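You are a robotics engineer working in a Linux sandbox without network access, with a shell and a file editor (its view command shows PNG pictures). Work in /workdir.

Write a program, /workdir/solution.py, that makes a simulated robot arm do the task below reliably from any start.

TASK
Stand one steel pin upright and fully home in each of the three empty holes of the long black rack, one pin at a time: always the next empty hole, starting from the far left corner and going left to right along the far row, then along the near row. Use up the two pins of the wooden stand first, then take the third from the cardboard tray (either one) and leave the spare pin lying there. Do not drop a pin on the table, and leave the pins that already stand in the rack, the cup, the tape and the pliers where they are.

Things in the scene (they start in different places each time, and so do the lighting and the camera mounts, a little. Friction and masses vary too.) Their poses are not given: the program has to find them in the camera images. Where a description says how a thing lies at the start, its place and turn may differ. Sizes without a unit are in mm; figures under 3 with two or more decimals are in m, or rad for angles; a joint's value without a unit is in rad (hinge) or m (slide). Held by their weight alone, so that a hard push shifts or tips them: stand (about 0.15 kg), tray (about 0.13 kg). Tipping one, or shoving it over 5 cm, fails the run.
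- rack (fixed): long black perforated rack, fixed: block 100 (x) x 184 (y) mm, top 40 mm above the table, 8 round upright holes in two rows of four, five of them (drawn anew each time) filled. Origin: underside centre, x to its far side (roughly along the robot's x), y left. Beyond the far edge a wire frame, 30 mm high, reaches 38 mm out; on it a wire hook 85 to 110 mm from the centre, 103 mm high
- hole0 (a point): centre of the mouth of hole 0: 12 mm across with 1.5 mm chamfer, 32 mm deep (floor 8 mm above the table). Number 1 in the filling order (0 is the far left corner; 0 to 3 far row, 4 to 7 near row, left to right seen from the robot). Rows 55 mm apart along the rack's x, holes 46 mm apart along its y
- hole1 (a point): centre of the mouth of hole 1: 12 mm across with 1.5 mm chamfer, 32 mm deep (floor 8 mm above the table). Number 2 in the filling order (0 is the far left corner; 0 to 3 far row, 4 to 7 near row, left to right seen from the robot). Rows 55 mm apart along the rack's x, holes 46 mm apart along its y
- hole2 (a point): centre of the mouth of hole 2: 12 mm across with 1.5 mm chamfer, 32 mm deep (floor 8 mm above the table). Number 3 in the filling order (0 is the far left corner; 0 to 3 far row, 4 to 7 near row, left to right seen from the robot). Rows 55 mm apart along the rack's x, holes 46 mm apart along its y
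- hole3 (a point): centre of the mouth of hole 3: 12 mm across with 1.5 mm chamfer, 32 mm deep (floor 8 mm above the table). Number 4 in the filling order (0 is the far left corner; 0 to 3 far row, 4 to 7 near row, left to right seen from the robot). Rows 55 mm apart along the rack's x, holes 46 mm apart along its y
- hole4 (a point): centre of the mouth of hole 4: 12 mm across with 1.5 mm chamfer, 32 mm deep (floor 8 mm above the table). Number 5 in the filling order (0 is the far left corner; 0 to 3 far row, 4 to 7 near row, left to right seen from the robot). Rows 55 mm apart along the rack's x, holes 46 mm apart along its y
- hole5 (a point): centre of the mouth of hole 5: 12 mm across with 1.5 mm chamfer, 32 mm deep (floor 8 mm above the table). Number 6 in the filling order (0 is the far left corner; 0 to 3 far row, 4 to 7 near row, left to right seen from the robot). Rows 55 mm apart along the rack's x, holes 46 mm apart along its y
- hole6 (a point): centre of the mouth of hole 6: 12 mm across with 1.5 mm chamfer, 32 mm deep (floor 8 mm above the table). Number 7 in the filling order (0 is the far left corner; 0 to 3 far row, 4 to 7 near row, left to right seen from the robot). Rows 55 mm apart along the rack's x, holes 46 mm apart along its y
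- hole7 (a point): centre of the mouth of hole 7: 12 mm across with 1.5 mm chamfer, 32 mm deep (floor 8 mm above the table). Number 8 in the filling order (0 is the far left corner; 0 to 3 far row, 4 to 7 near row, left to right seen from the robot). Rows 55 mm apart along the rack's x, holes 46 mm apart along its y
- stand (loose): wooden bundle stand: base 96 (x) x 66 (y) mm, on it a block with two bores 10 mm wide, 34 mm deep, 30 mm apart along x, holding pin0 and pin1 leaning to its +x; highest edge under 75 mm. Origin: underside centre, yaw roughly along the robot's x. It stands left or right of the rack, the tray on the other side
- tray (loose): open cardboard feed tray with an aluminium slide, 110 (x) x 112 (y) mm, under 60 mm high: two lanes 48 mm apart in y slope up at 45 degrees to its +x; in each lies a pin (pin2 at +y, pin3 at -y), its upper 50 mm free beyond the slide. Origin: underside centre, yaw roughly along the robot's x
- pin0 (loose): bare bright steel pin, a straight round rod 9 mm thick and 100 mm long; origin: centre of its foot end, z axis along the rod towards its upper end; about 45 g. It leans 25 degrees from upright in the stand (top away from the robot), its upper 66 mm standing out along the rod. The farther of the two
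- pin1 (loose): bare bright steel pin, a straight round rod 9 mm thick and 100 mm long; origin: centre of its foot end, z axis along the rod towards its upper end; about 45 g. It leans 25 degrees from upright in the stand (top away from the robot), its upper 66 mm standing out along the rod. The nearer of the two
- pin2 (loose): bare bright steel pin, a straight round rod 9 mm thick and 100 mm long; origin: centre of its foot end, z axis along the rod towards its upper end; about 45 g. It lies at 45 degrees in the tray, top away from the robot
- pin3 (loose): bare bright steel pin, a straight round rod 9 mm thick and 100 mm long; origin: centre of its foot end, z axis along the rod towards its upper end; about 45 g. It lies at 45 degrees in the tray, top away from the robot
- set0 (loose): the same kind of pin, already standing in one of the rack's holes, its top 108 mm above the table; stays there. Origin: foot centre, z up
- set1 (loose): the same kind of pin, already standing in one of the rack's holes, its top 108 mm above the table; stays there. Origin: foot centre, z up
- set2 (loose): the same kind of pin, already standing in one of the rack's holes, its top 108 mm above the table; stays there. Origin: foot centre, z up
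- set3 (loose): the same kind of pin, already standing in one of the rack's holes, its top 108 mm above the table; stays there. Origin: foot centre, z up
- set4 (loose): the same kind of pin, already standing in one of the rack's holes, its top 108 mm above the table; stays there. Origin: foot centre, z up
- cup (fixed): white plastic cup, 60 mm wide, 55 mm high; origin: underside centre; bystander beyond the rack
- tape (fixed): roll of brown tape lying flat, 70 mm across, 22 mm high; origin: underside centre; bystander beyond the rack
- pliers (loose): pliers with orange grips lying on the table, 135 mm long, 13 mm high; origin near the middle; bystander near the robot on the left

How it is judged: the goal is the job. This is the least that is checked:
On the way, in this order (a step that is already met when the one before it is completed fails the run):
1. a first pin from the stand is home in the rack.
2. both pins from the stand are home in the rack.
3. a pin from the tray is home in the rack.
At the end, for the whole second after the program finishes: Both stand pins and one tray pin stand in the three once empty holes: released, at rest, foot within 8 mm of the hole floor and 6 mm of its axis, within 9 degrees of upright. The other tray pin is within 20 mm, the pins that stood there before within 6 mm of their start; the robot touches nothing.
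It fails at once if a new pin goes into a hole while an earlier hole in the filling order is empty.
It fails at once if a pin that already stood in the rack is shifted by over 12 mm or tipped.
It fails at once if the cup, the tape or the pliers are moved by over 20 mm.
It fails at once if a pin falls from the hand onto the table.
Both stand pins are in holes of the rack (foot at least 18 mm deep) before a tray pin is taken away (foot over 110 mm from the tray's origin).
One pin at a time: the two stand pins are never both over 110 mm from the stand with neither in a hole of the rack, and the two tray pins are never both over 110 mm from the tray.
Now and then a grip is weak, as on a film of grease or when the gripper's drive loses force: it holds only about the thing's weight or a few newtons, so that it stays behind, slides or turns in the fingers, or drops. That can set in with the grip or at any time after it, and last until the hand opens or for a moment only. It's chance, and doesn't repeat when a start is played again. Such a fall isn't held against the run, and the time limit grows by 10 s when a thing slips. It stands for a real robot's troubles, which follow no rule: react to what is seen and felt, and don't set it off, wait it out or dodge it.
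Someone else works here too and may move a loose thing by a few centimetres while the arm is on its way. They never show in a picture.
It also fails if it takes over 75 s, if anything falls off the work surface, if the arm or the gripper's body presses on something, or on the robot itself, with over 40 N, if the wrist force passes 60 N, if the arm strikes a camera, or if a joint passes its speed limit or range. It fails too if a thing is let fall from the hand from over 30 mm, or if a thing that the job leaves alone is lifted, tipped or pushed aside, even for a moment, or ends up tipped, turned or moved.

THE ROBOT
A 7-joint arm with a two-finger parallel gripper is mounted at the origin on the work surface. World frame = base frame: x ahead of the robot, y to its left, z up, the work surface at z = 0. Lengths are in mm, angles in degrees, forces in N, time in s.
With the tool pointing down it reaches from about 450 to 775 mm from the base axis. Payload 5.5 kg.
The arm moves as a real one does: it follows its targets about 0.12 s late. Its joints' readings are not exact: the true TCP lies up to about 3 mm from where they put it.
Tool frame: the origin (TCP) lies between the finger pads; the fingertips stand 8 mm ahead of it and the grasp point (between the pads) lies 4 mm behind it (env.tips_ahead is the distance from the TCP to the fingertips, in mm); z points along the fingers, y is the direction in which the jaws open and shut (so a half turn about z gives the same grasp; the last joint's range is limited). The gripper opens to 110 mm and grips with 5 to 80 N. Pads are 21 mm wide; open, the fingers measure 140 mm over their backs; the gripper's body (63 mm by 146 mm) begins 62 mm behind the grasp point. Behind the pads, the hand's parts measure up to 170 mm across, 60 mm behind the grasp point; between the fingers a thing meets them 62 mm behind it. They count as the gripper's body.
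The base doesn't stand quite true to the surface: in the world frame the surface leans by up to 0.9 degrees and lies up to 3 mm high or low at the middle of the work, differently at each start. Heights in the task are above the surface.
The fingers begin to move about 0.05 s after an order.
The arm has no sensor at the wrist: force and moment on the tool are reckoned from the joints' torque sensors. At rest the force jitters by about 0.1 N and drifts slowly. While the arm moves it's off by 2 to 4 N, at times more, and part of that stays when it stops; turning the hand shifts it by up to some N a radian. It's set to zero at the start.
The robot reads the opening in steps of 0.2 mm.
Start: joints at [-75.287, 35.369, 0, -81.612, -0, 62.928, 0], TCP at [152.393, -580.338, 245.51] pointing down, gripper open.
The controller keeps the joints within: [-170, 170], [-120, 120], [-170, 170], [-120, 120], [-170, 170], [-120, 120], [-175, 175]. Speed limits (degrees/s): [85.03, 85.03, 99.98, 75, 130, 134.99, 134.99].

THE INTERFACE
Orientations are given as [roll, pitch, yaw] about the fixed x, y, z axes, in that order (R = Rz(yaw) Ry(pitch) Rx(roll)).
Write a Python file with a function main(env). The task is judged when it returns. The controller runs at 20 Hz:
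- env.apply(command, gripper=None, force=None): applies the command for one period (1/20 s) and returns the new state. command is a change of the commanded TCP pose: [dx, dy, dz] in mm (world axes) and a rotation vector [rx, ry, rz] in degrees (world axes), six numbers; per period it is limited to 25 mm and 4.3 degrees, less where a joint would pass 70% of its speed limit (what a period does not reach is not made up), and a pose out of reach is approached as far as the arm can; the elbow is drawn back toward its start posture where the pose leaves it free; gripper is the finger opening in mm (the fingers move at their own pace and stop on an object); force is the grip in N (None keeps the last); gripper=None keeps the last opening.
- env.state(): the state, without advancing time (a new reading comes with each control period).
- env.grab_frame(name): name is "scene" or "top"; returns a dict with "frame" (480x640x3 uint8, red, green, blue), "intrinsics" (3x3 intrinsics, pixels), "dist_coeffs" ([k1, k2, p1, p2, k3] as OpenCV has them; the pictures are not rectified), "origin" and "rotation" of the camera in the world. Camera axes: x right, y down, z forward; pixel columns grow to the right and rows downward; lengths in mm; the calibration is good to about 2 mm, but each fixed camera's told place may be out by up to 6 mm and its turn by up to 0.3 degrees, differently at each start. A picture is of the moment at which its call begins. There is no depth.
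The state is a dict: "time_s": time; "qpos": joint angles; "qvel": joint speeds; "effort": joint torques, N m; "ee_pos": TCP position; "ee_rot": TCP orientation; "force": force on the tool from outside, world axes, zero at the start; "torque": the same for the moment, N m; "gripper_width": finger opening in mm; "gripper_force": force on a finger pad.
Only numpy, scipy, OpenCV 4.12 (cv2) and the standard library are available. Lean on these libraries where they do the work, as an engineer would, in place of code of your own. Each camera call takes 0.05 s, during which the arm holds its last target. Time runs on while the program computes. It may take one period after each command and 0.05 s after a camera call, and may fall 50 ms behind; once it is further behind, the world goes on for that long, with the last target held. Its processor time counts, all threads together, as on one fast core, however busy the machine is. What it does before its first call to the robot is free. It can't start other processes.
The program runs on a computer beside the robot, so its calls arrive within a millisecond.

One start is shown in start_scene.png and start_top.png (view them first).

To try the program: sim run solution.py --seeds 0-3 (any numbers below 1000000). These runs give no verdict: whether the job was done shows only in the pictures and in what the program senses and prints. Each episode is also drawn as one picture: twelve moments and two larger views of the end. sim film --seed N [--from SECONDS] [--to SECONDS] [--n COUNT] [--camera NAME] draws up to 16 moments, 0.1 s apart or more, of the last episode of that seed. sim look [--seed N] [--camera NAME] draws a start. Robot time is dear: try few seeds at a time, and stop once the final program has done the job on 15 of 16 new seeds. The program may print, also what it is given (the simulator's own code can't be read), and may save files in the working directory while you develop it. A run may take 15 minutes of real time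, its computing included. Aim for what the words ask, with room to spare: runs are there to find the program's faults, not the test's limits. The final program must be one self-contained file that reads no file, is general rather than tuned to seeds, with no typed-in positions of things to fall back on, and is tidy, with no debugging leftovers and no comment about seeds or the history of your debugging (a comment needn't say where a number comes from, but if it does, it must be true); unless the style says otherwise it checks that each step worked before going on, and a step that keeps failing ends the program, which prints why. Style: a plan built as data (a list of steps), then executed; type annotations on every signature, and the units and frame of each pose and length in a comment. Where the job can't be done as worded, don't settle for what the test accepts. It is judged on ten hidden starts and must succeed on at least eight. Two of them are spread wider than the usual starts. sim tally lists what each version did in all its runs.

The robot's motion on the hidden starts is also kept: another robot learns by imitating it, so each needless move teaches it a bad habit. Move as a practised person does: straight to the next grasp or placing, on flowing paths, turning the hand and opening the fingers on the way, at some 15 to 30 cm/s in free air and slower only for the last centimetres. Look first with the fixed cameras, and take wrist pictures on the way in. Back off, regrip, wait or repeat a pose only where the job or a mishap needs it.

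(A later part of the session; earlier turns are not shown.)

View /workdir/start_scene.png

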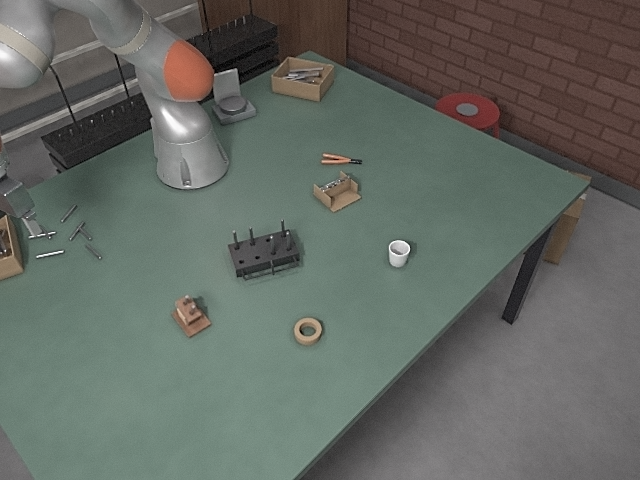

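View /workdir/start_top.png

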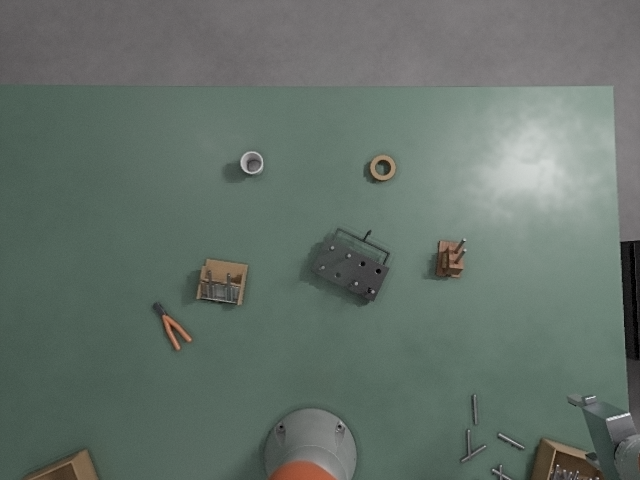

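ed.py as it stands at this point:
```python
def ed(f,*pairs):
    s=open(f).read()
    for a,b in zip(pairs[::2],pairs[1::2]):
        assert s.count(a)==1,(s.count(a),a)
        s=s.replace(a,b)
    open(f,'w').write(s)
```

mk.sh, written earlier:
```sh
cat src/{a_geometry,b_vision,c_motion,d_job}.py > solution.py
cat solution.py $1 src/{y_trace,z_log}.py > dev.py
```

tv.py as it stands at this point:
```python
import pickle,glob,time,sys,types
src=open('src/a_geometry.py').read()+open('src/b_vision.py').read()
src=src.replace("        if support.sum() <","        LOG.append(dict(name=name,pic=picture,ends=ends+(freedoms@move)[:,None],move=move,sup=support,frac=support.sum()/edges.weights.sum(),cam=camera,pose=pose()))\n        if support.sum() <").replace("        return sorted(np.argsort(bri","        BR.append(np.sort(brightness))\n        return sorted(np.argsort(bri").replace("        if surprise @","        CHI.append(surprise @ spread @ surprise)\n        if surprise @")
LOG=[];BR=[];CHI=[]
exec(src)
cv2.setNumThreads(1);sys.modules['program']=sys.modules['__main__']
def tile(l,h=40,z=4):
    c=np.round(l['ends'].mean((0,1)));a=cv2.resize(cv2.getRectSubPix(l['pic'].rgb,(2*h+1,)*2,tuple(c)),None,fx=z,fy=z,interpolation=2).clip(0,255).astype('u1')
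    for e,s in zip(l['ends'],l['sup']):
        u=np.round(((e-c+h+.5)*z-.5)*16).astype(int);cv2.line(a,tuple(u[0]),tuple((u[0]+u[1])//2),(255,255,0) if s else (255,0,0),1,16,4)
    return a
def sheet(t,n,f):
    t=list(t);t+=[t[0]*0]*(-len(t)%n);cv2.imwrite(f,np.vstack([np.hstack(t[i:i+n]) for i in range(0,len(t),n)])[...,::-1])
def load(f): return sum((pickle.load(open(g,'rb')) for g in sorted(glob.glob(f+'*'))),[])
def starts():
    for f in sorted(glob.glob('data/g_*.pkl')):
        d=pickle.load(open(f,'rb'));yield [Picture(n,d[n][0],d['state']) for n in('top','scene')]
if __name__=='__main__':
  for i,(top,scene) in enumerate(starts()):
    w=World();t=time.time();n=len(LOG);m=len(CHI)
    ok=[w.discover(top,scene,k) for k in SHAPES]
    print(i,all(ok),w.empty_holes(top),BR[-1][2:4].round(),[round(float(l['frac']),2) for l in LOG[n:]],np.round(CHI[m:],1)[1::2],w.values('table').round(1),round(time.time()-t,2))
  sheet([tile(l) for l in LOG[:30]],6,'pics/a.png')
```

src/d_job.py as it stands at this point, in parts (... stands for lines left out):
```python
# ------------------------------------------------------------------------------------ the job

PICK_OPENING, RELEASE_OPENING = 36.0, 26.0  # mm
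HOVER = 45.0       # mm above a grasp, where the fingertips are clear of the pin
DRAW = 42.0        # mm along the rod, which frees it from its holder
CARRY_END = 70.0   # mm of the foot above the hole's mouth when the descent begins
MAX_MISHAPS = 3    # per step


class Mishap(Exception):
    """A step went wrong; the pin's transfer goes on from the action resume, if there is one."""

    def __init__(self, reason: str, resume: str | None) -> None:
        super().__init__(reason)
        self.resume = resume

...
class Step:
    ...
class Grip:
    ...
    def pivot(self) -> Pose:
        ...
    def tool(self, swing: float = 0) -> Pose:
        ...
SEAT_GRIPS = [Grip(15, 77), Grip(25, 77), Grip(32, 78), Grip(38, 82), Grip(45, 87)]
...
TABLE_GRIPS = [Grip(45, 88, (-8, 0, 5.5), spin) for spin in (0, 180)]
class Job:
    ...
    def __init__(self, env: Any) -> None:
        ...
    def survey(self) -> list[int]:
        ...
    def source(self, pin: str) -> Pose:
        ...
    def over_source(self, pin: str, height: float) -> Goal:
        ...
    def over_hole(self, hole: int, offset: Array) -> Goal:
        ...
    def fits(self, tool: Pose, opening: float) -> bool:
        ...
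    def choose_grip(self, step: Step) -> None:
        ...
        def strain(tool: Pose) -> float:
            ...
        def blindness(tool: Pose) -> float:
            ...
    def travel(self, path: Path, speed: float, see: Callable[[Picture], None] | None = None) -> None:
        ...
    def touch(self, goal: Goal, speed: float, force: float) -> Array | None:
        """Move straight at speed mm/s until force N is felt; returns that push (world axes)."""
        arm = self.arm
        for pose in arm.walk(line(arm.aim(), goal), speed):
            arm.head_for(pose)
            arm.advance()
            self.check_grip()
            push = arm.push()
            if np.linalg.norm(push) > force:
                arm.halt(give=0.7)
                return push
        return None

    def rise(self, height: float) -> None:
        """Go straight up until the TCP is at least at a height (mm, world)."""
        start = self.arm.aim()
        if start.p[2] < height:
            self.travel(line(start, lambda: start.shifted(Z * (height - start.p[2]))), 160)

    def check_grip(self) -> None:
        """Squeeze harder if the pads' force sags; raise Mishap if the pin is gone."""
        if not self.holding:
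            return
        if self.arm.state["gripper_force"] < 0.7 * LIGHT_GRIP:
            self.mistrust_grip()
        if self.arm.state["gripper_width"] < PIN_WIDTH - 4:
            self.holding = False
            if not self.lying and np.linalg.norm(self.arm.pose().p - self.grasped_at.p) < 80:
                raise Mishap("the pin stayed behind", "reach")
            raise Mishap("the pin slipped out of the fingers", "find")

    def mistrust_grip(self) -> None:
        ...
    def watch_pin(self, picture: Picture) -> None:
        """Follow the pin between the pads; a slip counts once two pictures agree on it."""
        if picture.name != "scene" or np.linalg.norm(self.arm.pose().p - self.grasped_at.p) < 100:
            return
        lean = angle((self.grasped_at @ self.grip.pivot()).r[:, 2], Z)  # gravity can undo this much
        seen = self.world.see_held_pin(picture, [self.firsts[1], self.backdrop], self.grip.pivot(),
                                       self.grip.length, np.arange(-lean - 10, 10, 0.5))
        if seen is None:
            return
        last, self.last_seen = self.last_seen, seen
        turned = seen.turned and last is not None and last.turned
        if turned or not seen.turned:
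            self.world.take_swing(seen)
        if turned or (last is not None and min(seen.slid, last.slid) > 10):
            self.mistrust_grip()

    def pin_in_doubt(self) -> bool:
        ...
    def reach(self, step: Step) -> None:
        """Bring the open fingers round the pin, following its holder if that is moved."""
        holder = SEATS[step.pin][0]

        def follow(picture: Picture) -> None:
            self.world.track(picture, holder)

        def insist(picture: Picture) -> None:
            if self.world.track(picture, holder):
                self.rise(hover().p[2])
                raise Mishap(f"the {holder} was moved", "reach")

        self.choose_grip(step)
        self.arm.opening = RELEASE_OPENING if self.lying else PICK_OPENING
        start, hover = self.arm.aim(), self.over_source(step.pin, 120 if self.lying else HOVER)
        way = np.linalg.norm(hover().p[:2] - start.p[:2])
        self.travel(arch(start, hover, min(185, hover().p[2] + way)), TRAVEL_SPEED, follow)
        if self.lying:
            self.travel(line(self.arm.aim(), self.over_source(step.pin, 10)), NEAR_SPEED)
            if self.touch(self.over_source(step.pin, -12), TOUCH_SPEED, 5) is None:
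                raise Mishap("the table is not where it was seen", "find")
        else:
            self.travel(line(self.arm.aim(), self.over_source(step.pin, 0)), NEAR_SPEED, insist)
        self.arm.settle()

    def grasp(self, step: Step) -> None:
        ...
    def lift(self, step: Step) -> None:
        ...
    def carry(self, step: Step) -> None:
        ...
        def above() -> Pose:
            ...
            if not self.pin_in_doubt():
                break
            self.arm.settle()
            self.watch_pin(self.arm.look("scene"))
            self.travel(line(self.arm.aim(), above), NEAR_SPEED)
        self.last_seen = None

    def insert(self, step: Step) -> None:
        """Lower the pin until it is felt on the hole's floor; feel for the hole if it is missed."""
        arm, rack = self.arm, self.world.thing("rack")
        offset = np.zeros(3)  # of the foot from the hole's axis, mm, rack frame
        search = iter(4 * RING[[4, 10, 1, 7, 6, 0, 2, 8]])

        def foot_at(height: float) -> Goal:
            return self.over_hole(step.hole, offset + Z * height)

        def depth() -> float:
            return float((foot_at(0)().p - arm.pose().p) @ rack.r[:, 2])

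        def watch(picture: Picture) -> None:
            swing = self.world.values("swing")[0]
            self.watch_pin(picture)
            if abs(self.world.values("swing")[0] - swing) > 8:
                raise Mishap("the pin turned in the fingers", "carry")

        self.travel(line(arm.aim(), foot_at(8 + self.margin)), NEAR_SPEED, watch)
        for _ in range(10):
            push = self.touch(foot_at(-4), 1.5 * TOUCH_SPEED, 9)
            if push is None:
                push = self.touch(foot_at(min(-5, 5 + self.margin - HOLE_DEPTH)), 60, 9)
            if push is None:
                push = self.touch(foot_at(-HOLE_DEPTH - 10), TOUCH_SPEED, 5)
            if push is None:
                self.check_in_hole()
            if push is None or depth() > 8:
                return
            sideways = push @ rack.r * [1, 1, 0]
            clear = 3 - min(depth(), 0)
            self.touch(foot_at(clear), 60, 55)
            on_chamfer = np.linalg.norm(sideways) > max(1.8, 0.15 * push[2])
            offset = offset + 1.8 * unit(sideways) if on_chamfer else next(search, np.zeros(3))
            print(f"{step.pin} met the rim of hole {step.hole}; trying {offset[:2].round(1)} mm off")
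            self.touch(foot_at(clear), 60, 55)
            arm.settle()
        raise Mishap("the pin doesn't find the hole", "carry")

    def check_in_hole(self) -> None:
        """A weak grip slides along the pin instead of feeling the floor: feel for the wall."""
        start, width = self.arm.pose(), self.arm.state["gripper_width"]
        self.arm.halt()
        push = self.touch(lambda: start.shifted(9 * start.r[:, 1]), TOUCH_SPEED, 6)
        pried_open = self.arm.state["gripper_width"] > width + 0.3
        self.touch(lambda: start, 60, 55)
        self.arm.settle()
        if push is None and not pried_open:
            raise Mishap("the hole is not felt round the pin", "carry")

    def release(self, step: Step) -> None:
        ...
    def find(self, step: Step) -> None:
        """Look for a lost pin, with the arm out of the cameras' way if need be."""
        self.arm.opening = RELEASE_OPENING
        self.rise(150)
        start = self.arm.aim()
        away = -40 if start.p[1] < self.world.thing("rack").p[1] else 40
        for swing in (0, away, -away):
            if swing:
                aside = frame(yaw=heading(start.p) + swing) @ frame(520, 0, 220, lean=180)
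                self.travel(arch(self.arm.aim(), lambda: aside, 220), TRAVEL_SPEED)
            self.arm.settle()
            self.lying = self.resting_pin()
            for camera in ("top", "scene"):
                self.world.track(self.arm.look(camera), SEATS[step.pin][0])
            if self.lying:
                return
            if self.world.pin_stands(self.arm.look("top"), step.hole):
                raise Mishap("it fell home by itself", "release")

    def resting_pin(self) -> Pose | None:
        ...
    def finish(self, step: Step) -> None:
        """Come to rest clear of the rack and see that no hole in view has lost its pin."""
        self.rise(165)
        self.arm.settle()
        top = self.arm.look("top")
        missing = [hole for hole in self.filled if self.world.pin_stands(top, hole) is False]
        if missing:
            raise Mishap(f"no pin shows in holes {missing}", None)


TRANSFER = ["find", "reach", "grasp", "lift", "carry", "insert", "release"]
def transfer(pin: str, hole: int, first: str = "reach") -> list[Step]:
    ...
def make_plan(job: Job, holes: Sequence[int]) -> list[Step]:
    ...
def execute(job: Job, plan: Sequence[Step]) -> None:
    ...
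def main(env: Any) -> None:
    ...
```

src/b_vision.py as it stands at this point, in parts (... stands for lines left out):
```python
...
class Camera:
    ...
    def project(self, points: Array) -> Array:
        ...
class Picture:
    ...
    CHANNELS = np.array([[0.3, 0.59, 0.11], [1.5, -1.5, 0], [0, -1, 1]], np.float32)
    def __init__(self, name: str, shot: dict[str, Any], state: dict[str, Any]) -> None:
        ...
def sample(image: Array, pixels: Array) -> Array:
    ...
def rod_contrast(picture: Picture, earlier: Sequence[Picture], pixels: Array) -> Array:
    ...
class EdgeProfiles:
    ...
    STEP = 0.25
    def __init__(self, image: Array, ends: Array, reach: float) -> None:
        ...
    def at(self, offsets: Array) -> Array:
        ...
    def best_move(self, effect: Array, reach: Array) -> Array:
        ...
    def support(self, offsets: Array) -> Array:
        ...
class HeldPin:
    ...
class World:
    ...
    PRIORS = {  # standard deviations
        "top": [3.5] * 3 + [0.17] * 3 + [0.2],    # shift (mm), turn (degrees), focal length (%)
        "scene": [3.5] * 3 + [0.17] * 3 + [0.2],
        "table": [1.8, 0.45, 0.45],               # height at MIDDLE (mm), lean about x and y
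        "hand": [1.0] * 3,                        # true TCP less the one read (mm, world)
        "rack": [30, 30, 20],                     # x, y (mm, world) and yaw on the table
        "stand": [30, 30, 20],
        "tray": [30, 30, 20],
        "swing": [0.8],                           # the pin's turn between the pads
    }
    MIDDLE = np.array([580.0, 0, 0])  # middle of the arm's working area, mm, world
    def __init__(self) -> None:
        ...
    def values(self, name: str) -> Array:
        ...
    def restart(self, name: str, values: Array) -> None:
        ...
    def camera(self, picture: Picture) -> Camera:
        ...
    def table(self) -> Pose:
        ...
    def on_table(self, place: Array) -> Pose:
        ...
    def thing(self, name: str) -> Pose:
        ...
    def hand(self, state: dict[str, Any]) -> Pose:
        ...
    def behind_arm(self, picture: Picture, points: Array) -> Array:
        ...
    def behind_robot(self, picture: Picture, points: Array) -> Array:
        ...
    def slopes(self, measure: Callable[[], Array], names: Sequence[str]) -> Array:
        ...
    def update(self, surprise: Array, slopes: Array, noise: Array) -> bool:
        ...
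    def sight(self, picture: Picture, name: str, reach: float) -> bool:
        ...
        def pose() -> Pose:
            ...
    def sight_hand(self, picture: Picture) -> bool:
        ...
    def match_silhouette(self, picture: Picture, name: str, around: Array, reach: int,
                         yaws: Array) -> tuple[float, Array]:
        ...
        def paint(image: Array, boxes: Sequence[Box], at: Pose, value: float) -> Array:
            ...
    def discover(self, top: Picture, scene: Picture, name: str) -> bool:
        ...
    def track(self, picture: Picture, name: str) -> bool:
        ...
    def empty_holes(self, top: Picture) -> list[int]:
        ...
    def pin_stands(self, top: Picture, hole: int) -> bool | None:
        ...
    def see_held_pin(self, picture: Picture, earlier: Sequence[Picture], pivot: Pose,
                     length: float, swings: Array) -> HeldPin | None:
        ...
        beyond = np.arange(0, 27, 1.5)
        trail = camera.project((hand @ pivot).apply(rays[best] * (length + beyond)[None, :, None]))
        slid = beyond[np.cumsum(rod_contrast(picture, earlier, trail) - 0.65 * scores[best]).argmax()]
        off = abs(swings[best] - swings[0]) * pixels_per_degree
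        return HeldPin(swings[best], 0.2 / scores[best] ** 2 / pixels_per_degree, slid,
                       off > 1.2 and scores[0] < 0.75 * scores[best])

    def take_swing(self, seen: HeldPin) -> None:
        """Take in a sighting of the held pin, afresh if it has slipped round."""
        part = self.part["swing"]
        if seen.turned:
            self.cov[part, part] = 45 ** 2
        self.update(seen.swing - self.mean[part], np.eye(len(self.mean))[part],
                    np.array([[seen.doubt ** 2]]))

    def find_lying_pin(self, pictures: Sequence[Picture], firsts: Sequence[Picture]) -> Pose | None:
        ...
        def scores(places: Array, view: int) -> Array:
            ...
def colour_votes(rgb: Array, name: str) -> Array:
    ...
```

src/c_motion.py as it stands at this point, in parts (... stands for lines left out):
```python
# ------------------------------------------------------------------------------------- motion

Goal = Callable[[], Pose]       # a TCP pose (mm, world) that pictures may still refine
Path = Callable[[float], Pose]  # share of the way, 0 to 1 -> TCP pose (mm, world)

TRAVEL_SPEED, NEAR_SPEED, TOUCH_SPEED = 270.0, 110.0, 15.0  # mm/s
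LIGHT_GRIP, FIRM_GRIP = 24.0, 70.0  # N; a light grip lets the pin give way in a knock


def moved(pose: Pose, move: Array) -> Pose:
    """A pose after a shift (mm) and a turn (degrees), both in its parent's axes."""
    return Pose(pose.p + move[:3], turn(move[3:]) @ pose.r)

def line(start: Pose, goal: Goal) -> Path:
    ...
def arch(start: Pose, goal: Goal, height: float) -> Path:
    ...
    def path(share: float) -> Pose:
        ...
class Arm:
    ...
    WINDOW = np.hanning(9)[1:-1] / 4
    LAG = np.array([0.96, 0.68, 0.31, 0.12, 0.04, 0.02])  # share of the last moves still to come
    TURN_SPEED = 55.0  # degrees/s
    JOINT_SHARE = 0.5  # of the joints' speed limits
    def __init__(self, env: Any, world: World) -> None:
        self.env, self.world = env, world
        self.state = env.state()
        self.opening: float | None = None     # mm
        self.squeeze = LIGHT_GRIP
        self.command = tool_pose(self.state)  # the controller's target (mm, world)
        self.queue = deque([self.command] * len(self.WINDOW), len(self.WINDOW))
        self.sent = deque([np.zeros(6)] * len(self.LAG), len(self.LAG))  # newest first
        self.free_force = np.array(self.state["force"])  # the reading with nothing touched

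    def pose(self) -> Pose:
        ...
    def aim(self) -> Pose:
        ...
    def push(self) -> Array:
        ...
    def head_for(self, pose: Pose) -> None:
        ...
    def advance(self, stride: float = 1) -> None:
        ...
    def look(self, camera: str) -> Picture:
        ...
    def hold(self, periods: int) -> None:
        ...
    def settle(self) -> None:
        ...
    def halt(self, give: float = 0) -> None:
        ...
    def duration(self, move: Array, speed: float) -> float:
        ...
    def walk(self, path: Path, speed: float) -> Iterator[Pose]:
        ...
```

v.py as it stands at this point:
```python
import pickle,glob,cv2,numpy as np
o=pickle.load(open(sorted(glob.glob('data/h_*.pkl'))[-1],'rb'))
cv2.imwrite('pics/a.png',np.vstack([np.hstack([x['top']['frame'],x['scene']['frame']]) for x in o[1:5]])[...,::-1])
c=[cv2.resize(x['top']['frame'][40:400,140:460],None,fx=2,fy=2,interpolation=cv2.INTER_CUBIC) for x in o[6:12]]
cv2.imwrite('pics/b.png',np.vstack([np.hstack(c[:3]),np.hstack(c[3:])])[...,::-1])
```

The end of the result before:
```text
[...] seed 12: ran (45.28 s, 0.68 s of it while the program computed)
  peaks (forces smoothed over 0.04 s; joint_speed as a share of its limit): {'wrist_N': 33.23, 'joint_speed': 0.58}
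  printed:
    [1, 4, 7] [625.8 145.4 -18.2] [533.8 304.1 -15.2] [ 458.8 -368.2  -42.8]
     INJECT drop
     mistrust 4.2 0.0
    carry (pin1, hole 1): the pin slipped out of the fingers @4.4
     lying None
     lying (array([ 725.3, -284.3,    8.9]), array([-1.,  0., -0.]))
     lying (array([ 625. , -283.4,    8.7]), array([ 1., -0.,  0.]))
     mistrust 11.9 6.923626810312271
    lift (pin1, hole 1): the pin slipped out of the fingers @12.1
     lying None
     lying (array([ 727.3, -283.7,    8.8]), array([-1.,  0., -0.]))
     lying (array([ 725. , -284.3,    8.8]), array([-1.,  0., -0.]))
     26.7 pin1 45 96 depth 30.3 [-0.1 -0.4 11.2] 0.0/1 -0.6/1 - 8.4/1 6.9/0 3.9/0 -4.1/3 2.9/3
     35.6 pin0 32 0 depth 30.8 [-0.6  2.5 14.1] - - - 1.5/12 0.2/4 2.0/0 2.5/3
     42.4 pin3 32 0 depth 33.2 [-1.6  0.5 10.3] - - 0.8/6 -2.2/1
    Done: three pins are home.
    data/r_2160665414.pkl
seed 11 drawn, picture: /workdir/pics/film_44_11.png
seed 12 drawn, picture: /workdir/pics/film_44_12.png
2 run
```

```bash
cd /workdir; export OMP_NUM_THREADS=1; cat > t8.py <<'E'
exec(open('tv.py').read().split("if __name__")[0])
np.set_printoptions(suppress=True,linewidth=220,precision=1)
for f in sys.argv[1:]:
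    A=[l[3] for l in load(f) if l[0]=='a'];F=np.array([a['force'] for a in A]);print(f);last=-9
    for i in range(6,len(A)-4):
        if F[i,2]-F[i-3,2]>7 and i>last+6 and A[i]['time_s']<46:
            last=i;b=F[i-4:i-2].mean(0);print(round(A[i]['time_s'],1),A[i]['ee_pos'],'v%.0f'%(20*(A[i-2]['ee_pos'][2]-A[i-1]['ee_pos'][2])),'b',b,*(F[i-1:i+3]-b))
E
python3 t8.py data/r_2159214827.pkl data/r_2159467085.pkl data/r_2160712661.pkl data/r_2160665414.pkl
```

View /workdir/pics/film_44_12.png

```text
data/r_2159214827.pkl
7.7 [621.6  71.4 119. ] v24 b [-1.9  2.9  0. ] [ 0.1 -0.2 -0.4] [-0.6  0.2 10.8] [-1.5 -0.3 18.3] [-0.8 -0.3  4. ]
9.5 [618.3  73.3  87.2] v15 b [-2.6  0.7  1.1] [ 0.5 -1.   1.1] [-1.  -2.1 14.3] [-2.6 -2.3 20.1] [-1.1 -1.3  5.9]
14.8 [565.5  50.7 111. ] v23 b [-0.7  1.9 -0.6] [-0.7  0.   0.8] [-0.9 -0.1 15.8] [-0.5  0.6 -1.3] [ 0.4 -0.8 -1.9]
15.8 [562.1  53.  111.6] v20 b [-0.4  2.  -1.1] [0.1 0.7 0.4] [-0.7  1.2 15.8] [-0.5  0.6 28.5] [-1.   0.7 11. ]
17.8 [568.7  48.1  79.4] v15 b [-1.2  2.3  1.1] [-0.3  0.2  1.3] [-1.6  0.5 18.9] [-2.   0.  26.5] [-2.4  0.  10.7]
24.6 [628.9 -83.1 117.7] v23 b [-1.6  3.2 -0.2] [-0.2 -1.2 -0.2] [-1.3 -0.4 11.7] [-2.4  0.6 22.1] [-1.7  0.1  9.3]
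25.6 [625.7 -80.8 117.3] v20 b [-2.4  2.6 -0.7] [-0.2 -0.5  0.1] [-1.   0.9 11.6] [-0.5  1.  11.6] [ 0.5  0.7 -0.9]
26.7 [632.5 -85.4 117.5] v20 b [-2.9  4.  -0.6] [-0.5 -0.9 -0.2] [-2.2 -0.7 19.8] [-3.3 -0.3 28.2] [-3.5  0.1 13.5]
27.7 [631.4 -79.8 117.4] v20 b [-2.7  2.8  0.1] [ 0.  -0.1  0.3] [-1.2  0.5 16. ] [-1.9  0.9 22.3] [-1.1  0.5  8.7]
28.7 [626.9 -86.4 117.6] v20 b [-2.2  3.4 -0.2] [-0.4 -0.2 -0.5] [-2.2 -0.5 18.7] [-3.6  0.8 27.5] [-3.6  0.1 12.3]
29.6 [625.5 -84.8 117.5] v20 b [-2.2  2.9 -1. ] [-0.2 -1.5  1.2] [-1.2 -0.9 19.8] [-2.7  0.4 27.9] [-3.1 -0.2 13. ]
30.7 [632.8 -81.4 117.5] v20 b [-2.9  3.1 -0. ] [ 0.6  0.  -0.7] [-1.7  0.8 18.6] [-3.1  0.5 26.7] [-2.4  0.7 12.2]
31.7 [629.3 -79.1 117.2] v20 b [-3.6  3.6  0.1] [ 0.2 -0.8 -0.1] [-0.5 -0.1  9.1] [1.9 0.4 1.4] [-1.1  0.3 -3.3]
33.5 [627.6 -78.6  85.7] v15 b [-2.3  1.9 -2.1] [-0.4  0.1 -0.2] [-0.9  0.7 13.2] [-1.6  1.1 19.3] [-1.8  0.8  9. ]
data/r_2159467085.pkl
6.4 [599.1 -89.7 113.1] v23 b [ 2.  -1.9 -0.6] [-0.7  0.3  0.3] [-1.4  0.8 11.3] [-2.2  0.4 -1.7] [-2.4  0.2 -0.9]
7.4 [598.3 -85.8 113.7] v20 b [ 2.4 -2.6 -1. ] [-0.3  0.1  1.6] [-1.9  0.5 12.5] [-2.4  0.5 21.1] [-1.9  1.1  8. ]
8.4 [599.6 -93.7 113.7] v20 b [ 1.5 -1.6  0. ] [ 0.5 -0.4  1. ] [-0.2  0.2 10.8] [-1.1  1.1 20.8] [-1.1 -0.2  7. ]
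9.4 [602.9 -89.  113.7] v20 b [ 1.4 -4.  -0.6] [ 0.9  0.6 -1.2] [ 0.   0.9 12.6] [-1.2  2.2 22.9] [-0.9  1.5  7.6]
11.5 [595.2 -90.4  81.7] v15 b [ 1.  -2.3 -0.7] [-0.2  0.1  2.5] [-0.7  0.4 18.2] [-1.   0.5 25.4] [-1.3 -0.  11.3]
17.4 [596.2  59.6 115.1] v23 b [ 0.3 -2.2 -0.5] [-0.1 -0.3 -0.1] [-0.6 -1.7 15.8] [-1.4 -2.  22.9] [-1.2 -1.3  6.2]
18.3 [595.3  63.8 115.5] v17 b [ 0.6 -3.3 -1.6] [0.5 0.6 0.4] [-0.4  0.3 13.3] [-0.6 -0.4 22.5] [-0.9  0.7  9.5]
19.3 [596.7  56.  115.4] v17 b [-0.4 -2.3 -0.5] [0.3 0.4 0.1] [-0.5 -0.  12.6] [-0.9  0.3 21.1] [-0.9  0.3  8.2]
20.2 [600.   60.6 115.5] v17 b [-0.7 -3.2 -0.5] [1.  1.  0.1] [ 0.8  0.5 14.8] [ 0.2 -0.7 24.6] [ 0.2 -0.1 10.8]
22.1 [591.9  59.3  83.6] v15 b [ 1.5 -2.9 -0.7] [-0.4 -0.3 -0.1] [-1.2 -0.  11.1] [-1.6 -0.9 18.2] [-1.8 -1.1  7.3]
28.8 [569.4  16.9 113.9] v23 b [ 2.  -1.7 -0.4] [-0.2  0.1  0.2] [-1.1 -0.3 23.7] [-2.1 -0.1 35.8] [-2.  -0.4 13.1]
29.8 [568.4  20.7 114.4] v20 b [ 1.7 -3.  -0.2] [-0.2 -0.8 -0.6] [-1.7 -0.   9.3] [-1.4  0.6 24.6] [-1.5  0.   8.6]
30.7 [566.7  20.2 114.4] v20 b [ 2.8 -2.5  0.3] [-1.5 -0.1 -0.8] [-3.3  0.4 10.7] [-2.8  1.1 25.8] [-2.7  0.3  9.2]
31.6 [564.9  20.4 114.4] v20 b [ 2.3 -1.8 -0.7] [-1.3 -0.2 -0.1] [-2.7  0.7 11.8] [-2.7  1.1 27.1] [-2.3  0.5 10.5]
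32.5 [563.3  21.1 114.4] v20 b [ 2.6 -2.4 -0.9] [-1.2  0.3 -0.4] [-2.4  0.1 12. ] [-3.4  0.6 27.5] [-3.7  0.3 11. ]
33.4 [561.5  21.2 114.4] v20 b [ 0.8 -2.8  0.1] [-1.   0.6  0.7] [-1.5  1.1 12.5] [-1.9  0.7 26.9] [-1.6  0.2  9.4]
34.3 [559.7  21.6 114.4] v20 b [ 2.9 -3.2  0.3] [ 0.  -0.5  0.1] [-1.2 -0.6 13.2] [-1.6  0.6 27.5] [-2.1 -0.1 10.4]
35.5 [569.8  12.8 114.4] v20 b [ 1.6 -2.5  0.4] [-0.9  0.4 -0.2] [-1.8 -0.   8.8] [-0.9  0.9 22.6] [-0.4  0.2  8. ]
36.4 [568.   12.7 114.4] v20 b [ 2.1 -2.1  0.8] [-0.5 -0.8  0.7] [-2.2 -0.4 10.7] [-2.1 -0.4 25.5] [-1.7 -1.2  9.3]
37.3 [566.2  12.7 114.4] v20 b [ 2.4 -2.5  1. ] [-0.7  0.4  0.2] [-1.8  0.6 11.3] [-2.2  1.3 25.8] [-1.6  1.2  9. ]
39.4 [569.5  16.5 114. ] v23 b [ 1.4 -2.2  0.7] [-0.7  0.5 -0.6] [-1.5  1.2 20.3] [-1.4  1.8 34.7] [-2.3  1.5 13.2]
40.4 [569.1  20.5 113.9] v21 b [ 2.4 -2.5 -0.8] [-1.5  0.8  5.4] [-2.3  0.1 29.3] [-1.   0.6 33.7] [-2.2  0.1 15. ]
41.5 [570.3  12.6 113.7] v21 b [ 1.9 -2.9 -0.6] [-0.1  0.3 -0.2] [-1.7  1.  23.6] [-1.5  2.2 34.4] [-1.9  0.9 14. ]
42.6 [573.4  17.2 113.5] v21 b [ 2.2 -4.  -1.1] [0.6 1.5 0.7] [-0.1  1.5 13.2] [-0.5  2.1 18.4] [ 0.9  0.6 -0.9]
43.7 [565.7  15.9 113.7] v21 b [ 2.3 -3.  -0.5] [-0.2 -0.7  0.4] [-1.7  0.1 25. ] [-1.8  1.2 36.8] [-1.   0.8 15.5]
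44.7 [565.8  17.9 113.7] v21 b [ 2.5 -3.1 -0.5] [-0.8  0.8  0.4] [-1.9  1.4 24. ] [-3.4  2.4 36.2] [-2.9  1.5 15.5]
45.8 [573.1  15.2 113.5] v21 b [ 2.4 -2.4 -0.8] [-0.4  0.1 -0.9] [-0.8  0.5 10.6] [-0.1  1.3 19.2] [-1.1  0.6  3.6]
data/r_2160712661.pkl
11.6 [569.8 240.    8.9] v15 b [-0.8  0.6  0.8] [ 0.5 -0.2  0.1] [-12.7   1.6  24. ] [-28.    4.   45.1] [-10.    0.7  16.8]
18.7 [622.9 -40.6  86.2] v15 b [ 0.6 -2.8 -1.9] [ 0.5  0.4 -0.4] [ 0.   0.3 13.8] [-0.2  0.6 19.4] [-0.7  0.8  8. ]
26.6 [625.3 -76.4  86.3] v18 b [-0.4  0.8  0.1] [-0.2  0.1 -0.2] [-0.4 -0.7 10.3] [-1.5 -0.5 15.9] [-1.5 -0.3  6.2]
34.1 [568.9 -27.8  79.8] v15 b [ 2.7 -1.2  3.2] [ 0.1 -0.1  0.4] [-1.4 -0.3 10.5] [-2.5 -0.2 20.9] [-2.3 -0.5  7.3]
data/r_2160665414.pkl
11.4 [ 637.9 -283.9   18.6] v15 b [-0.9 -2.5  0.2] [0.1 0.4 1.2] [-4.8  1.7 13.9] [-24.2   4.   37.9] [-6.8  2.4 13.8]
20.0 [ 638.1 -283.4   18.7] v15 b [ 1.  -0.3  0.9] [-0.4  0.  -0.3] [-3.5  1.   7.6] [-22.3   3.4  30.7] [-7.4  0.8  9.4]
26.6 [658.5 150.7  97.3] v15 b [-1.   0.7  0.6] [-0.3  0.5 -0.1] [-0.7  0.  11.2] [-0.9  0.4 15.5] [-0.8  0.8  6.1]
35.6 [625.1 220.4  84.6] v16 b [-1.1  0.6  0.2] [0.8 0.9 1.2] [ 0.3  1.2 14.6] [-0.4  0.8 20.8] [-0.7  0.2  8. ]
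42.4 [582.   89.6  83.1] v15 b [-2.7  0.   0.1] [0.8 0.1 1. ] [ 0.2 -0.2 11.1] [-1.  -0.3 20.6] [-0.5 -0.6  7.5]
```

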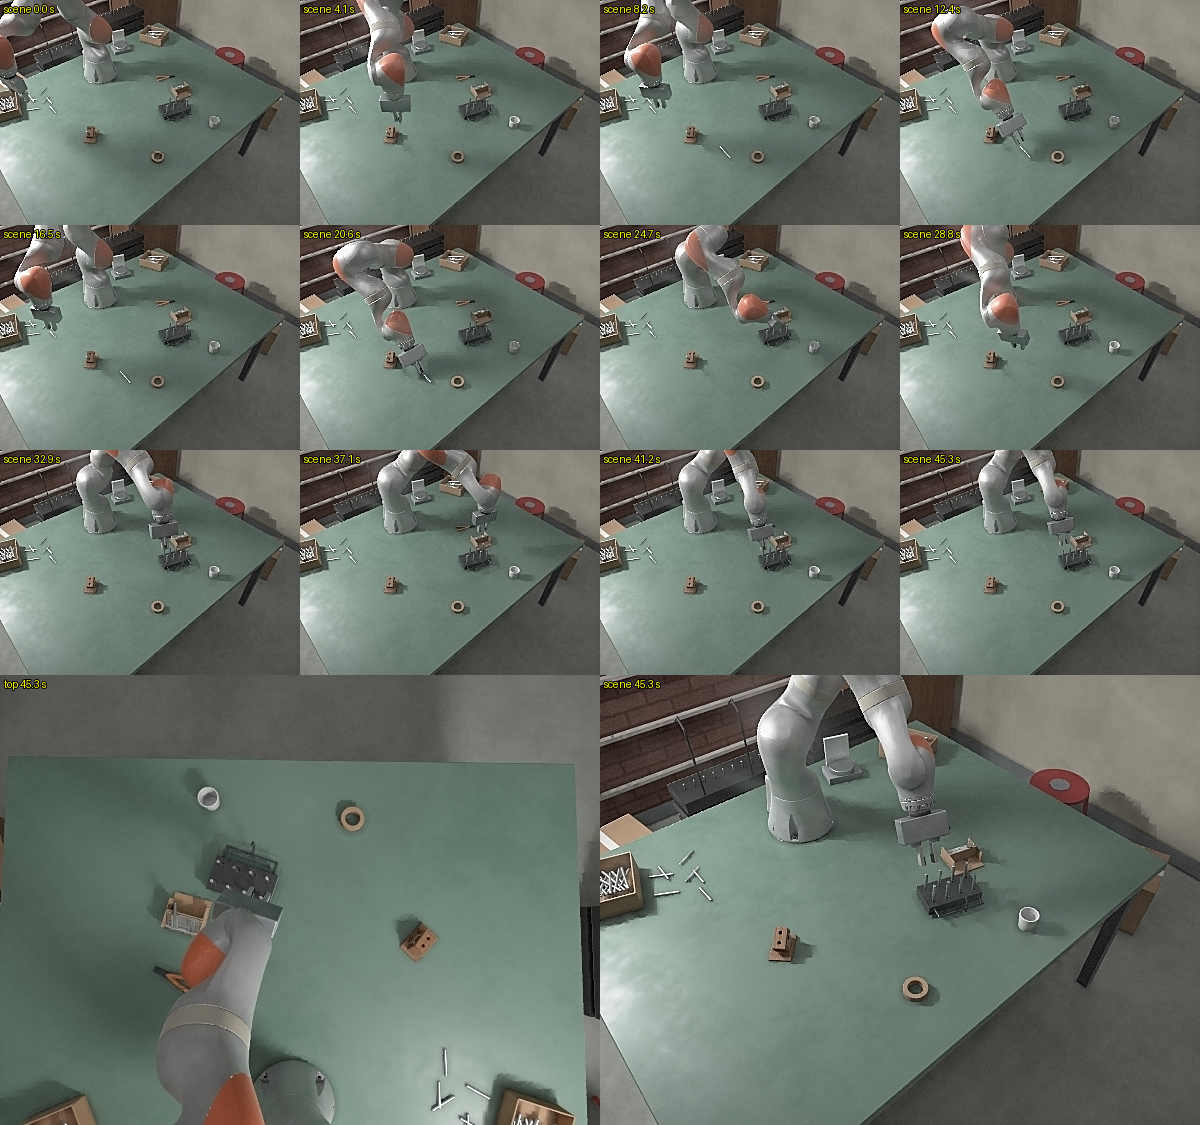

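```bash
cd /workdir; export OMP_NUM_THREADS=1; python3 - <<'E'
from ed import ed
s=open('src/d_job.py').read()
a=s.index('    def insert');b=s.index('    def check_in_hole')
s=s[:a]+'''    def insert(self, step: Step) -> None:
        """Lower the pin to the hole's floor; if it lands beside the hole, probe round about."""
        def watch(picture: Picture) -> None:
            swing = self.world.values("swing")[0]
            self.watch_pin(picture)
            if abs(self.world.values("swing")[0] - swing) > 8:
                raise Mishap("the pin turned in the fingers", "carry")

        near = self.over_hole(step.hole, Z * (9 + self.margin))
        self.travel(line(self.arm.aim(), near), NEAR_SPEED, watch)
        rim = 0.0  # the depth (mm) at which the rack's top was last felt
        for offset, following in zip(PROBES, np.roll(PROBES, -1, 0)):
            depth = self.lower(step.hole, offset - Z * np.clip(rim, 0, 4))
            if depth > max(rim, 0) + 9:
                return
            print(f"{step.pin} landed beside hole {step.hole}")
            rim = depth
            for spot in (offset, following):
                self.touch(self.over_hole(step.hole, spot + Z * (3 - rim)), SLIDE_SPEED, 50)
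            self.arm.settle()
        raise Mishap("the pin doesn't find the hole", "carry")

    def lower(self, hole: int, offset: Array) -> float:
        """Go down at offset (mm, rack frame) until stopped; returns the foot's depth (mm)."""
        stages = [(4, 1.4 * TOUCH_SPEED, 6),  # to depth (mm), speed (mm/s), stopping force
                  (max(5, HOLE_DEPTH - 6 - self.margin), SLIDE_SPEED, 9),
                  (HOLE_DEPTH + 10, TOUCH_SPEED, 5)]
        depth, bumps = 0.0, 0
        while stages:
            end, speed, force = stages[0]
            push = self.touch(self.over_hole(hole, offset - Z * end), speed, force)
            depth = (self.over_hole(hole, 0 * Z)().p - self.arm.pose().p)[2]
            if push is None:
                stages.pop(0)
                continue
            bumps += 1
            if depth > HOLE_DEPTH - 5 or bumps == 4:
                return depth
            self.arm.hold(2)  # a bump on the chamfer passes as the foot slides in
            if self.arm.push()[2] > max(3, 0.4 * push[2]):
                return depth
        self.check_in_hole()
        return depth

'''+s[b:]
open('src/d_job.py','w').write(s)
ed('src/d_job.py',"MAX_MISHAPS = 3    # per step\n","""MAX_MISHAPS = 3    # per step
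# Where to try the foot, from the hole's expected axis outwards (mm, rack frame).
PROBES = np.vstack([0 * X, 4 * RING[[4, 10, 0, 6, 2, 8]], 7 * RING[1::2], 8 * RING[2::2]])
""","arm.halt(give=0.7)","arm.halt()","self.touch(lambda: start, 60, 55)","self.touch(lambda: start, SLIDE_SPEED, 50)",
'''self.over_source(step.pin, 10)), NEAR_SPEED)
            if self.touch(self.over_source(step.pin, -12), TOUCH_SPEED, 5) is None:
                raise Mishap("the table is not where it was seen", "find")
''','''self.over_source(step.pin, 7)), NEAR_SPEED)
            if self.touch(self.over_source(step.pin, -10), TOUCH_SPEED / 2, 5) is None:
                raise Mishap("the table is not where it was seen", "find")
            self.arm.halt(give=0.5)
''',
'''            self.world.track(picture, holder)

''','''            self.world.track(picture, holder)
            self.open_fingers()

''',"        self.arm.opening = RELEASE_OPENING if self.lying else PICK_OPENING\n","        self.open_fingers()\n",
'''    def check_grip''','''    def open_fingers(self) -> None:
        """Open for a grasp, as wide as there is room for."""
        cramped = self.lying or not self.fits(self.arm.pose(), PICK_OPENING + 10)
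        self.arm.opening = max(self.arm.opening, RELEASE_OPENING if cramped else PICK_OPENING)

    def check_grip''',
'''            for camera in ("top", "scene"):
                self.world.track(self.arm.look(camera), SEATS[step.pin][0])
            if self.lying:
                return
''','''            if self.lying or self.world.track(self.arm.look("scene"), SEATS[step.pin][0]):
                return
''',"self.world.take_swing(seen)","self.world.take_swing(seen, 1.5 if self.margin > 20 else 0.25)","self.rise(165)","self.rise(150)")
ed('src/b_vision.py','''seen: HeldPin) -> None:
        """Take in a sighting of the held pin, afresh if it has slipped round."""''','''seen: HeldPin, creep: float) -> None:
        """Take in a sighting of the held pin, which may have crept round by creep degrees."""''','''        if seen.turned:
            self.cov[part, part] = 45 ** 2
''','''        self.cov[part, part] += (45 if seen.turned else creep) ** 2
''')
ed('src/c_motion.py',"NEAR_SPEED, TOUCH_SPEED = 270.0, 110.0, 15.0","NEAR_SPEED, SLIDE_SPEED, TOUCH_SPEED = 270.0, 110.0, 60.0, 15.0","self.opening: float | None = None     # mm","self.opening = 0.0                    # ordered, mm; each action sets its own")
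ed('src/c_motion.py',"self.opening = 0.0                    # ordered, mm; each action sets its own","self.opening = PICK_OPENING","LIGHT_GRIP, FIRM_GRIP =","PICK_OPENING, RELEASE_OPENING = 36.0, 26.0  # mm\nLIGHT_GRIP, FIRM_GRIP =")
ed('src/d_job.py',"PICK_OPENING, RELEASE_OPENING = 36.0, 26.0  # mm\n","")
E
rm data/r_*; bash mk.sh src/x_miss.py; sim run dev.py --seeds 10; bash mk.sh; sim run dev.py --seeds 13-18 | tee data/out.txt
cat > plot.py <<'E'
exec(open('tv.py').read().split("if __name__")[0])
R=[]
for f in sys.argv[1:]:
    A=[l[3] for l in load(f) if l[0]=='a'];t=np.array([a['time_s'] for a in A]);p=np.array([a['ee_pos'] for a in A]);q=np.array([a['qpos'] for a in A])
    v=[np.linalg.norm(np.radians(a['qvel'])@np.cross(x,c[-1]-c[:-1])) for a in A for c,x in[joint_lines(a['qpos'])]]
    im=np.full((400,1900,3),255,'u1');im[::100]=200
    for y,c in((v,(255,0,0)),(p[:,2],(0,0,255)),(q[:,4]+200,(0,160,0)),(q[:,5]+200,(200,160,0)),([a['gripper_width'] for a in A],(0,0,0))): cv2.polylines(im,[np.c_[t*40,400-np.array(y)].astype('i4')],0,c,1,16)
    cv2.polylines(im,[np.c_[1530-p[:,1]*.6,390-p[:,2]*.6].astype('i4'),np.c_[1530-p[:,1]*.6,430-p[:,0]*.6].astype('i4')],0,(0,0,0),1,16);R.append(im)
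sheet(R,1,'pics/a.png')
E
python3 plot.py $(grep -o 'data/r.*' data/out.txt | head -3)
```

View /workdir/pics/a.png

```text
seed 10: ran (33.51 s, 0.31 s of it while the program computed)
  peaks (forces smoothed over 0.04 s; joint_speed as a share of its limit): {'wrist_N': 22.56, 'joint_speed': 0.67}
  printed:
    [3, 4, 5] [589.3 -16.1 -20.1] [573.3 304.1  -2.6] [ 479.5 -311.     3.2]
     INJECT [-2.2  2.1  0. ]
     8.1 pin1 32 36 depth 22.2 [ 0.7 -4.7  2.6] - -0.2/1 2.8/4
     INJECT [-4.1  2.   0. ]
    pin0 landed beside hole 4
    pin0 landed beside hole 4
     17.0 pin0 32 12 depth 32.2 [ 2.2  1.4 14.1] - - -1.2/1 -0.5/3 -1.2/1
     INJECT [2.8 5.3 0. ]
    pin3 landed beside hole 5
    pin3 landed beside hole 5
    pin3 landed beside hole 5
    pin3 landed beside hole 5
    pin3 landed beside hole 5
    pin3 landed beside hole 5
     30.8 pin3 32 48 depth 33.4 [-2.7 -1.7 15.9] - - 0.8/1 -0.2/1 0.3/1 0.3/1
    Done: three pins are home.
    data/r_2166708023.pkl
seed 10 drawn, picture: /workdir/pics/film_45_10.png
1 run
seed 13: ran (29.15 s, 0.25 s of it while the program computed)
  peaks (forces smoothed over 0.04 s; joint_speed as a share of its limit): {'wrist_N': 20.99, 'joint_speed': 0.67}
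  printed:
    [0, 2, 7] [604.1  -7.2 -15.9] [454.  172.8  -4.7] [ 594.5 -274.5  -18.5]
     8.0 pin1 38 0 depth 31.8 [-1.1 -0.1 14.9] - 0.5/10 0.5/3 -0.5/1
     mistrust 11.4 5.669147372245789
    carry (pin0, hole 2): the pin stayed behind @11.9
     mistrust 13.3 5.669175088405609
    carry (pin0, hole 2): the pin stayed behind @13.8
     19.4 pin0 38 12 depth 32.9 [-0.3 -0.   6.7] - -0.5/4 -0.0/1
     26.4 pin3 32 48 depth 33.6 [-0.9  0.5 16.1] - -1.5/1 -1.5/1 -1.2/1
    Done: three pins are home.
    data/r_2167831649.pkl
seed 14: ran (27.49 s, 0.34 s of it while the program computed)
  peaks (forces smoothed over 0.04 s; joint_speed as a share of its limit): {'wrist_N': 14.18, 'joint_speed': 0.64}
  printed:
    [0, 1, 3] [634.    6.7  11.9] [ 408.6 -352.2   -7.2] [449.1 163.7  19.9]
     8.7 pin1 32 24 depth 29.9 [-1.   0.6  7. ] -1.3/4 -1.8/3 -2.3/4
     mistrust 11.3 7.614485397934914
    carry (pin0, hole 1): the pin stayed behind @11.8
     17.1 pin0 38 12 depth 32.0 [ 0.3  1.  11.4] -3.3/0 -3.3/0 -0.8/0
     24.8 pin2 38 0 depth 32.0 [-0.   0.2  9.1] - - -2.2/1 -1.2/1 -0.2/1
    Done: three pins are home.
    data/r_2167635033.pkl
seed 15: ran (27.22 s, 0.28 s of it while the program computed)
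  peaks (forces smoothed over 0.04 s; joint_speed as a share of its limit): {'wrist_N': 20.16, 'joint_speed': 0.67}
  printed:
    [1, 5, 6] [555.4 -44.2 -26.4] [ 470.1 -326.2   -8. ] [423.1 250.2  23.1]
     9.6 pin1 32 48 depth 30.0 [-0.7 -0.1  7. ] 2.8/1 0.3/0 -1.2/0 0.3/0
     17.3 pin0 32 72 depth 32.9 [-0.2 -0.5 13.4] 9.7/3 -4.8/0 -1.3/0 -1.6/0 -0.8/1
     24.5 pin2 32 72 depth 31.0 [ 0.4 -4.8  2.1] - - -0.2/1 -1.2/0
    Stopped: finish (pin2, hole 6): no pin shows in holes [5] @25.5 @25.5
    data/r_2167713826.pkl
seed 16: ran (25.42 s, 0.28 s of it while the program computed)
  peaks (forces smoothed over 0.04 s; joint_speed as a share of its limit): {'wrist_N': 25.43, 'joint_speed': 0.63}
  printed:
    [1, 3, 7] [ 504.7 -102.1  -14.2] [523.2 165.7  18.7] [ 553.6 -298.2   19.2]
     7.7 pin1 32 48 depth 34.6 [-0.9 -0.8  6.1] -0.2/1 2.3/1 1.3/0
     14.6 pin0 25 36 depth 33.5 [-1.5  1.2 20.2] -0.7/1 -2.2/0 0.8/3 0.3/3
     22.7 pin3 25 60 depth 31.5 [-1.  -0.2 12.6] 0.0/3 -1.7/4 -1.2/3 -1.7/3 -1.7/3
    Done: three pins are home.
    data/r_2167395080.pkl
seed 17: ran (25.72 s, 0.28 s of it while the program computed)
  peaks (forces smoothed over 0.04 s; joint_speed as a share of its limit): {'wrist_N': 19.84, 'joint_speed': 0.64}
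  printed:
    [4, 5, 7] [660.7  -7.1   6.8] [ 602.6 -254.4   -3.7] [440.3 193.9  -2.5]
     8.9 pin1 32 -12 depth 31.0 [-1.5  0.3 15.9] 2.6/6 0.7/3 0.1/3
     15.3 pin0 38 -12 depth 32.8 [0.1 1.4 9.1] - 1.2/3 0.4/3
     23.0 pin2 38 -12 depth 32.0 [-1.7 -0.2 10.1] - - -1.8/1 -0.3/3 -0.3/3
    Done: three pins are home.
    data/r_2168020291.pkl
seed 18: ran (29.2 s, 0.3 s of it while the program computed)
  peaks (forces smoothed over 0.04 s; joint_speed as a share of its limit): {'wrist_N': 28.86, 'joint_speed': 0.66}
  printed:
    [5, 6, 7] [499.2  50.1  -0.9] [ 549.4 -241.4   31.7] [618.6 321.5 -11.9]
     10.6 pin1 25 -72 depth 32.3 [ 0.1  1.3 10.4] - -1.2/1 - -1.7/0 -2.2/0
     18.4 pin0 32 -72 depth 35.0 [-0.9  0.1 23.3] - 0.3/0 - 0.3/0 -0.7/0
     26.5 pin2 32 72 depth 32.9 [-0.3 -0.4 19. ] -2.6/0 -0.6/3 0.4/1 1.4/0
    Done: three pins are home.
    data/r_2168497970.pkl
seed 13 drawn, picture: /workdir/pics/film_51_13.png
seed 14 drawn, picture: /workdir/pics/film_51_14.png
seed 15 drawn, picture: /workdir/pics/film_51_15.png
seed 16 drawn, picture: /workdir/pics/film_51_16.png
seed 17 drawn, picture: /workdir/pics/film_51_17.png
seed 18 drawn, picture: /workdir/pics/film_51_18.png
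6 run
```

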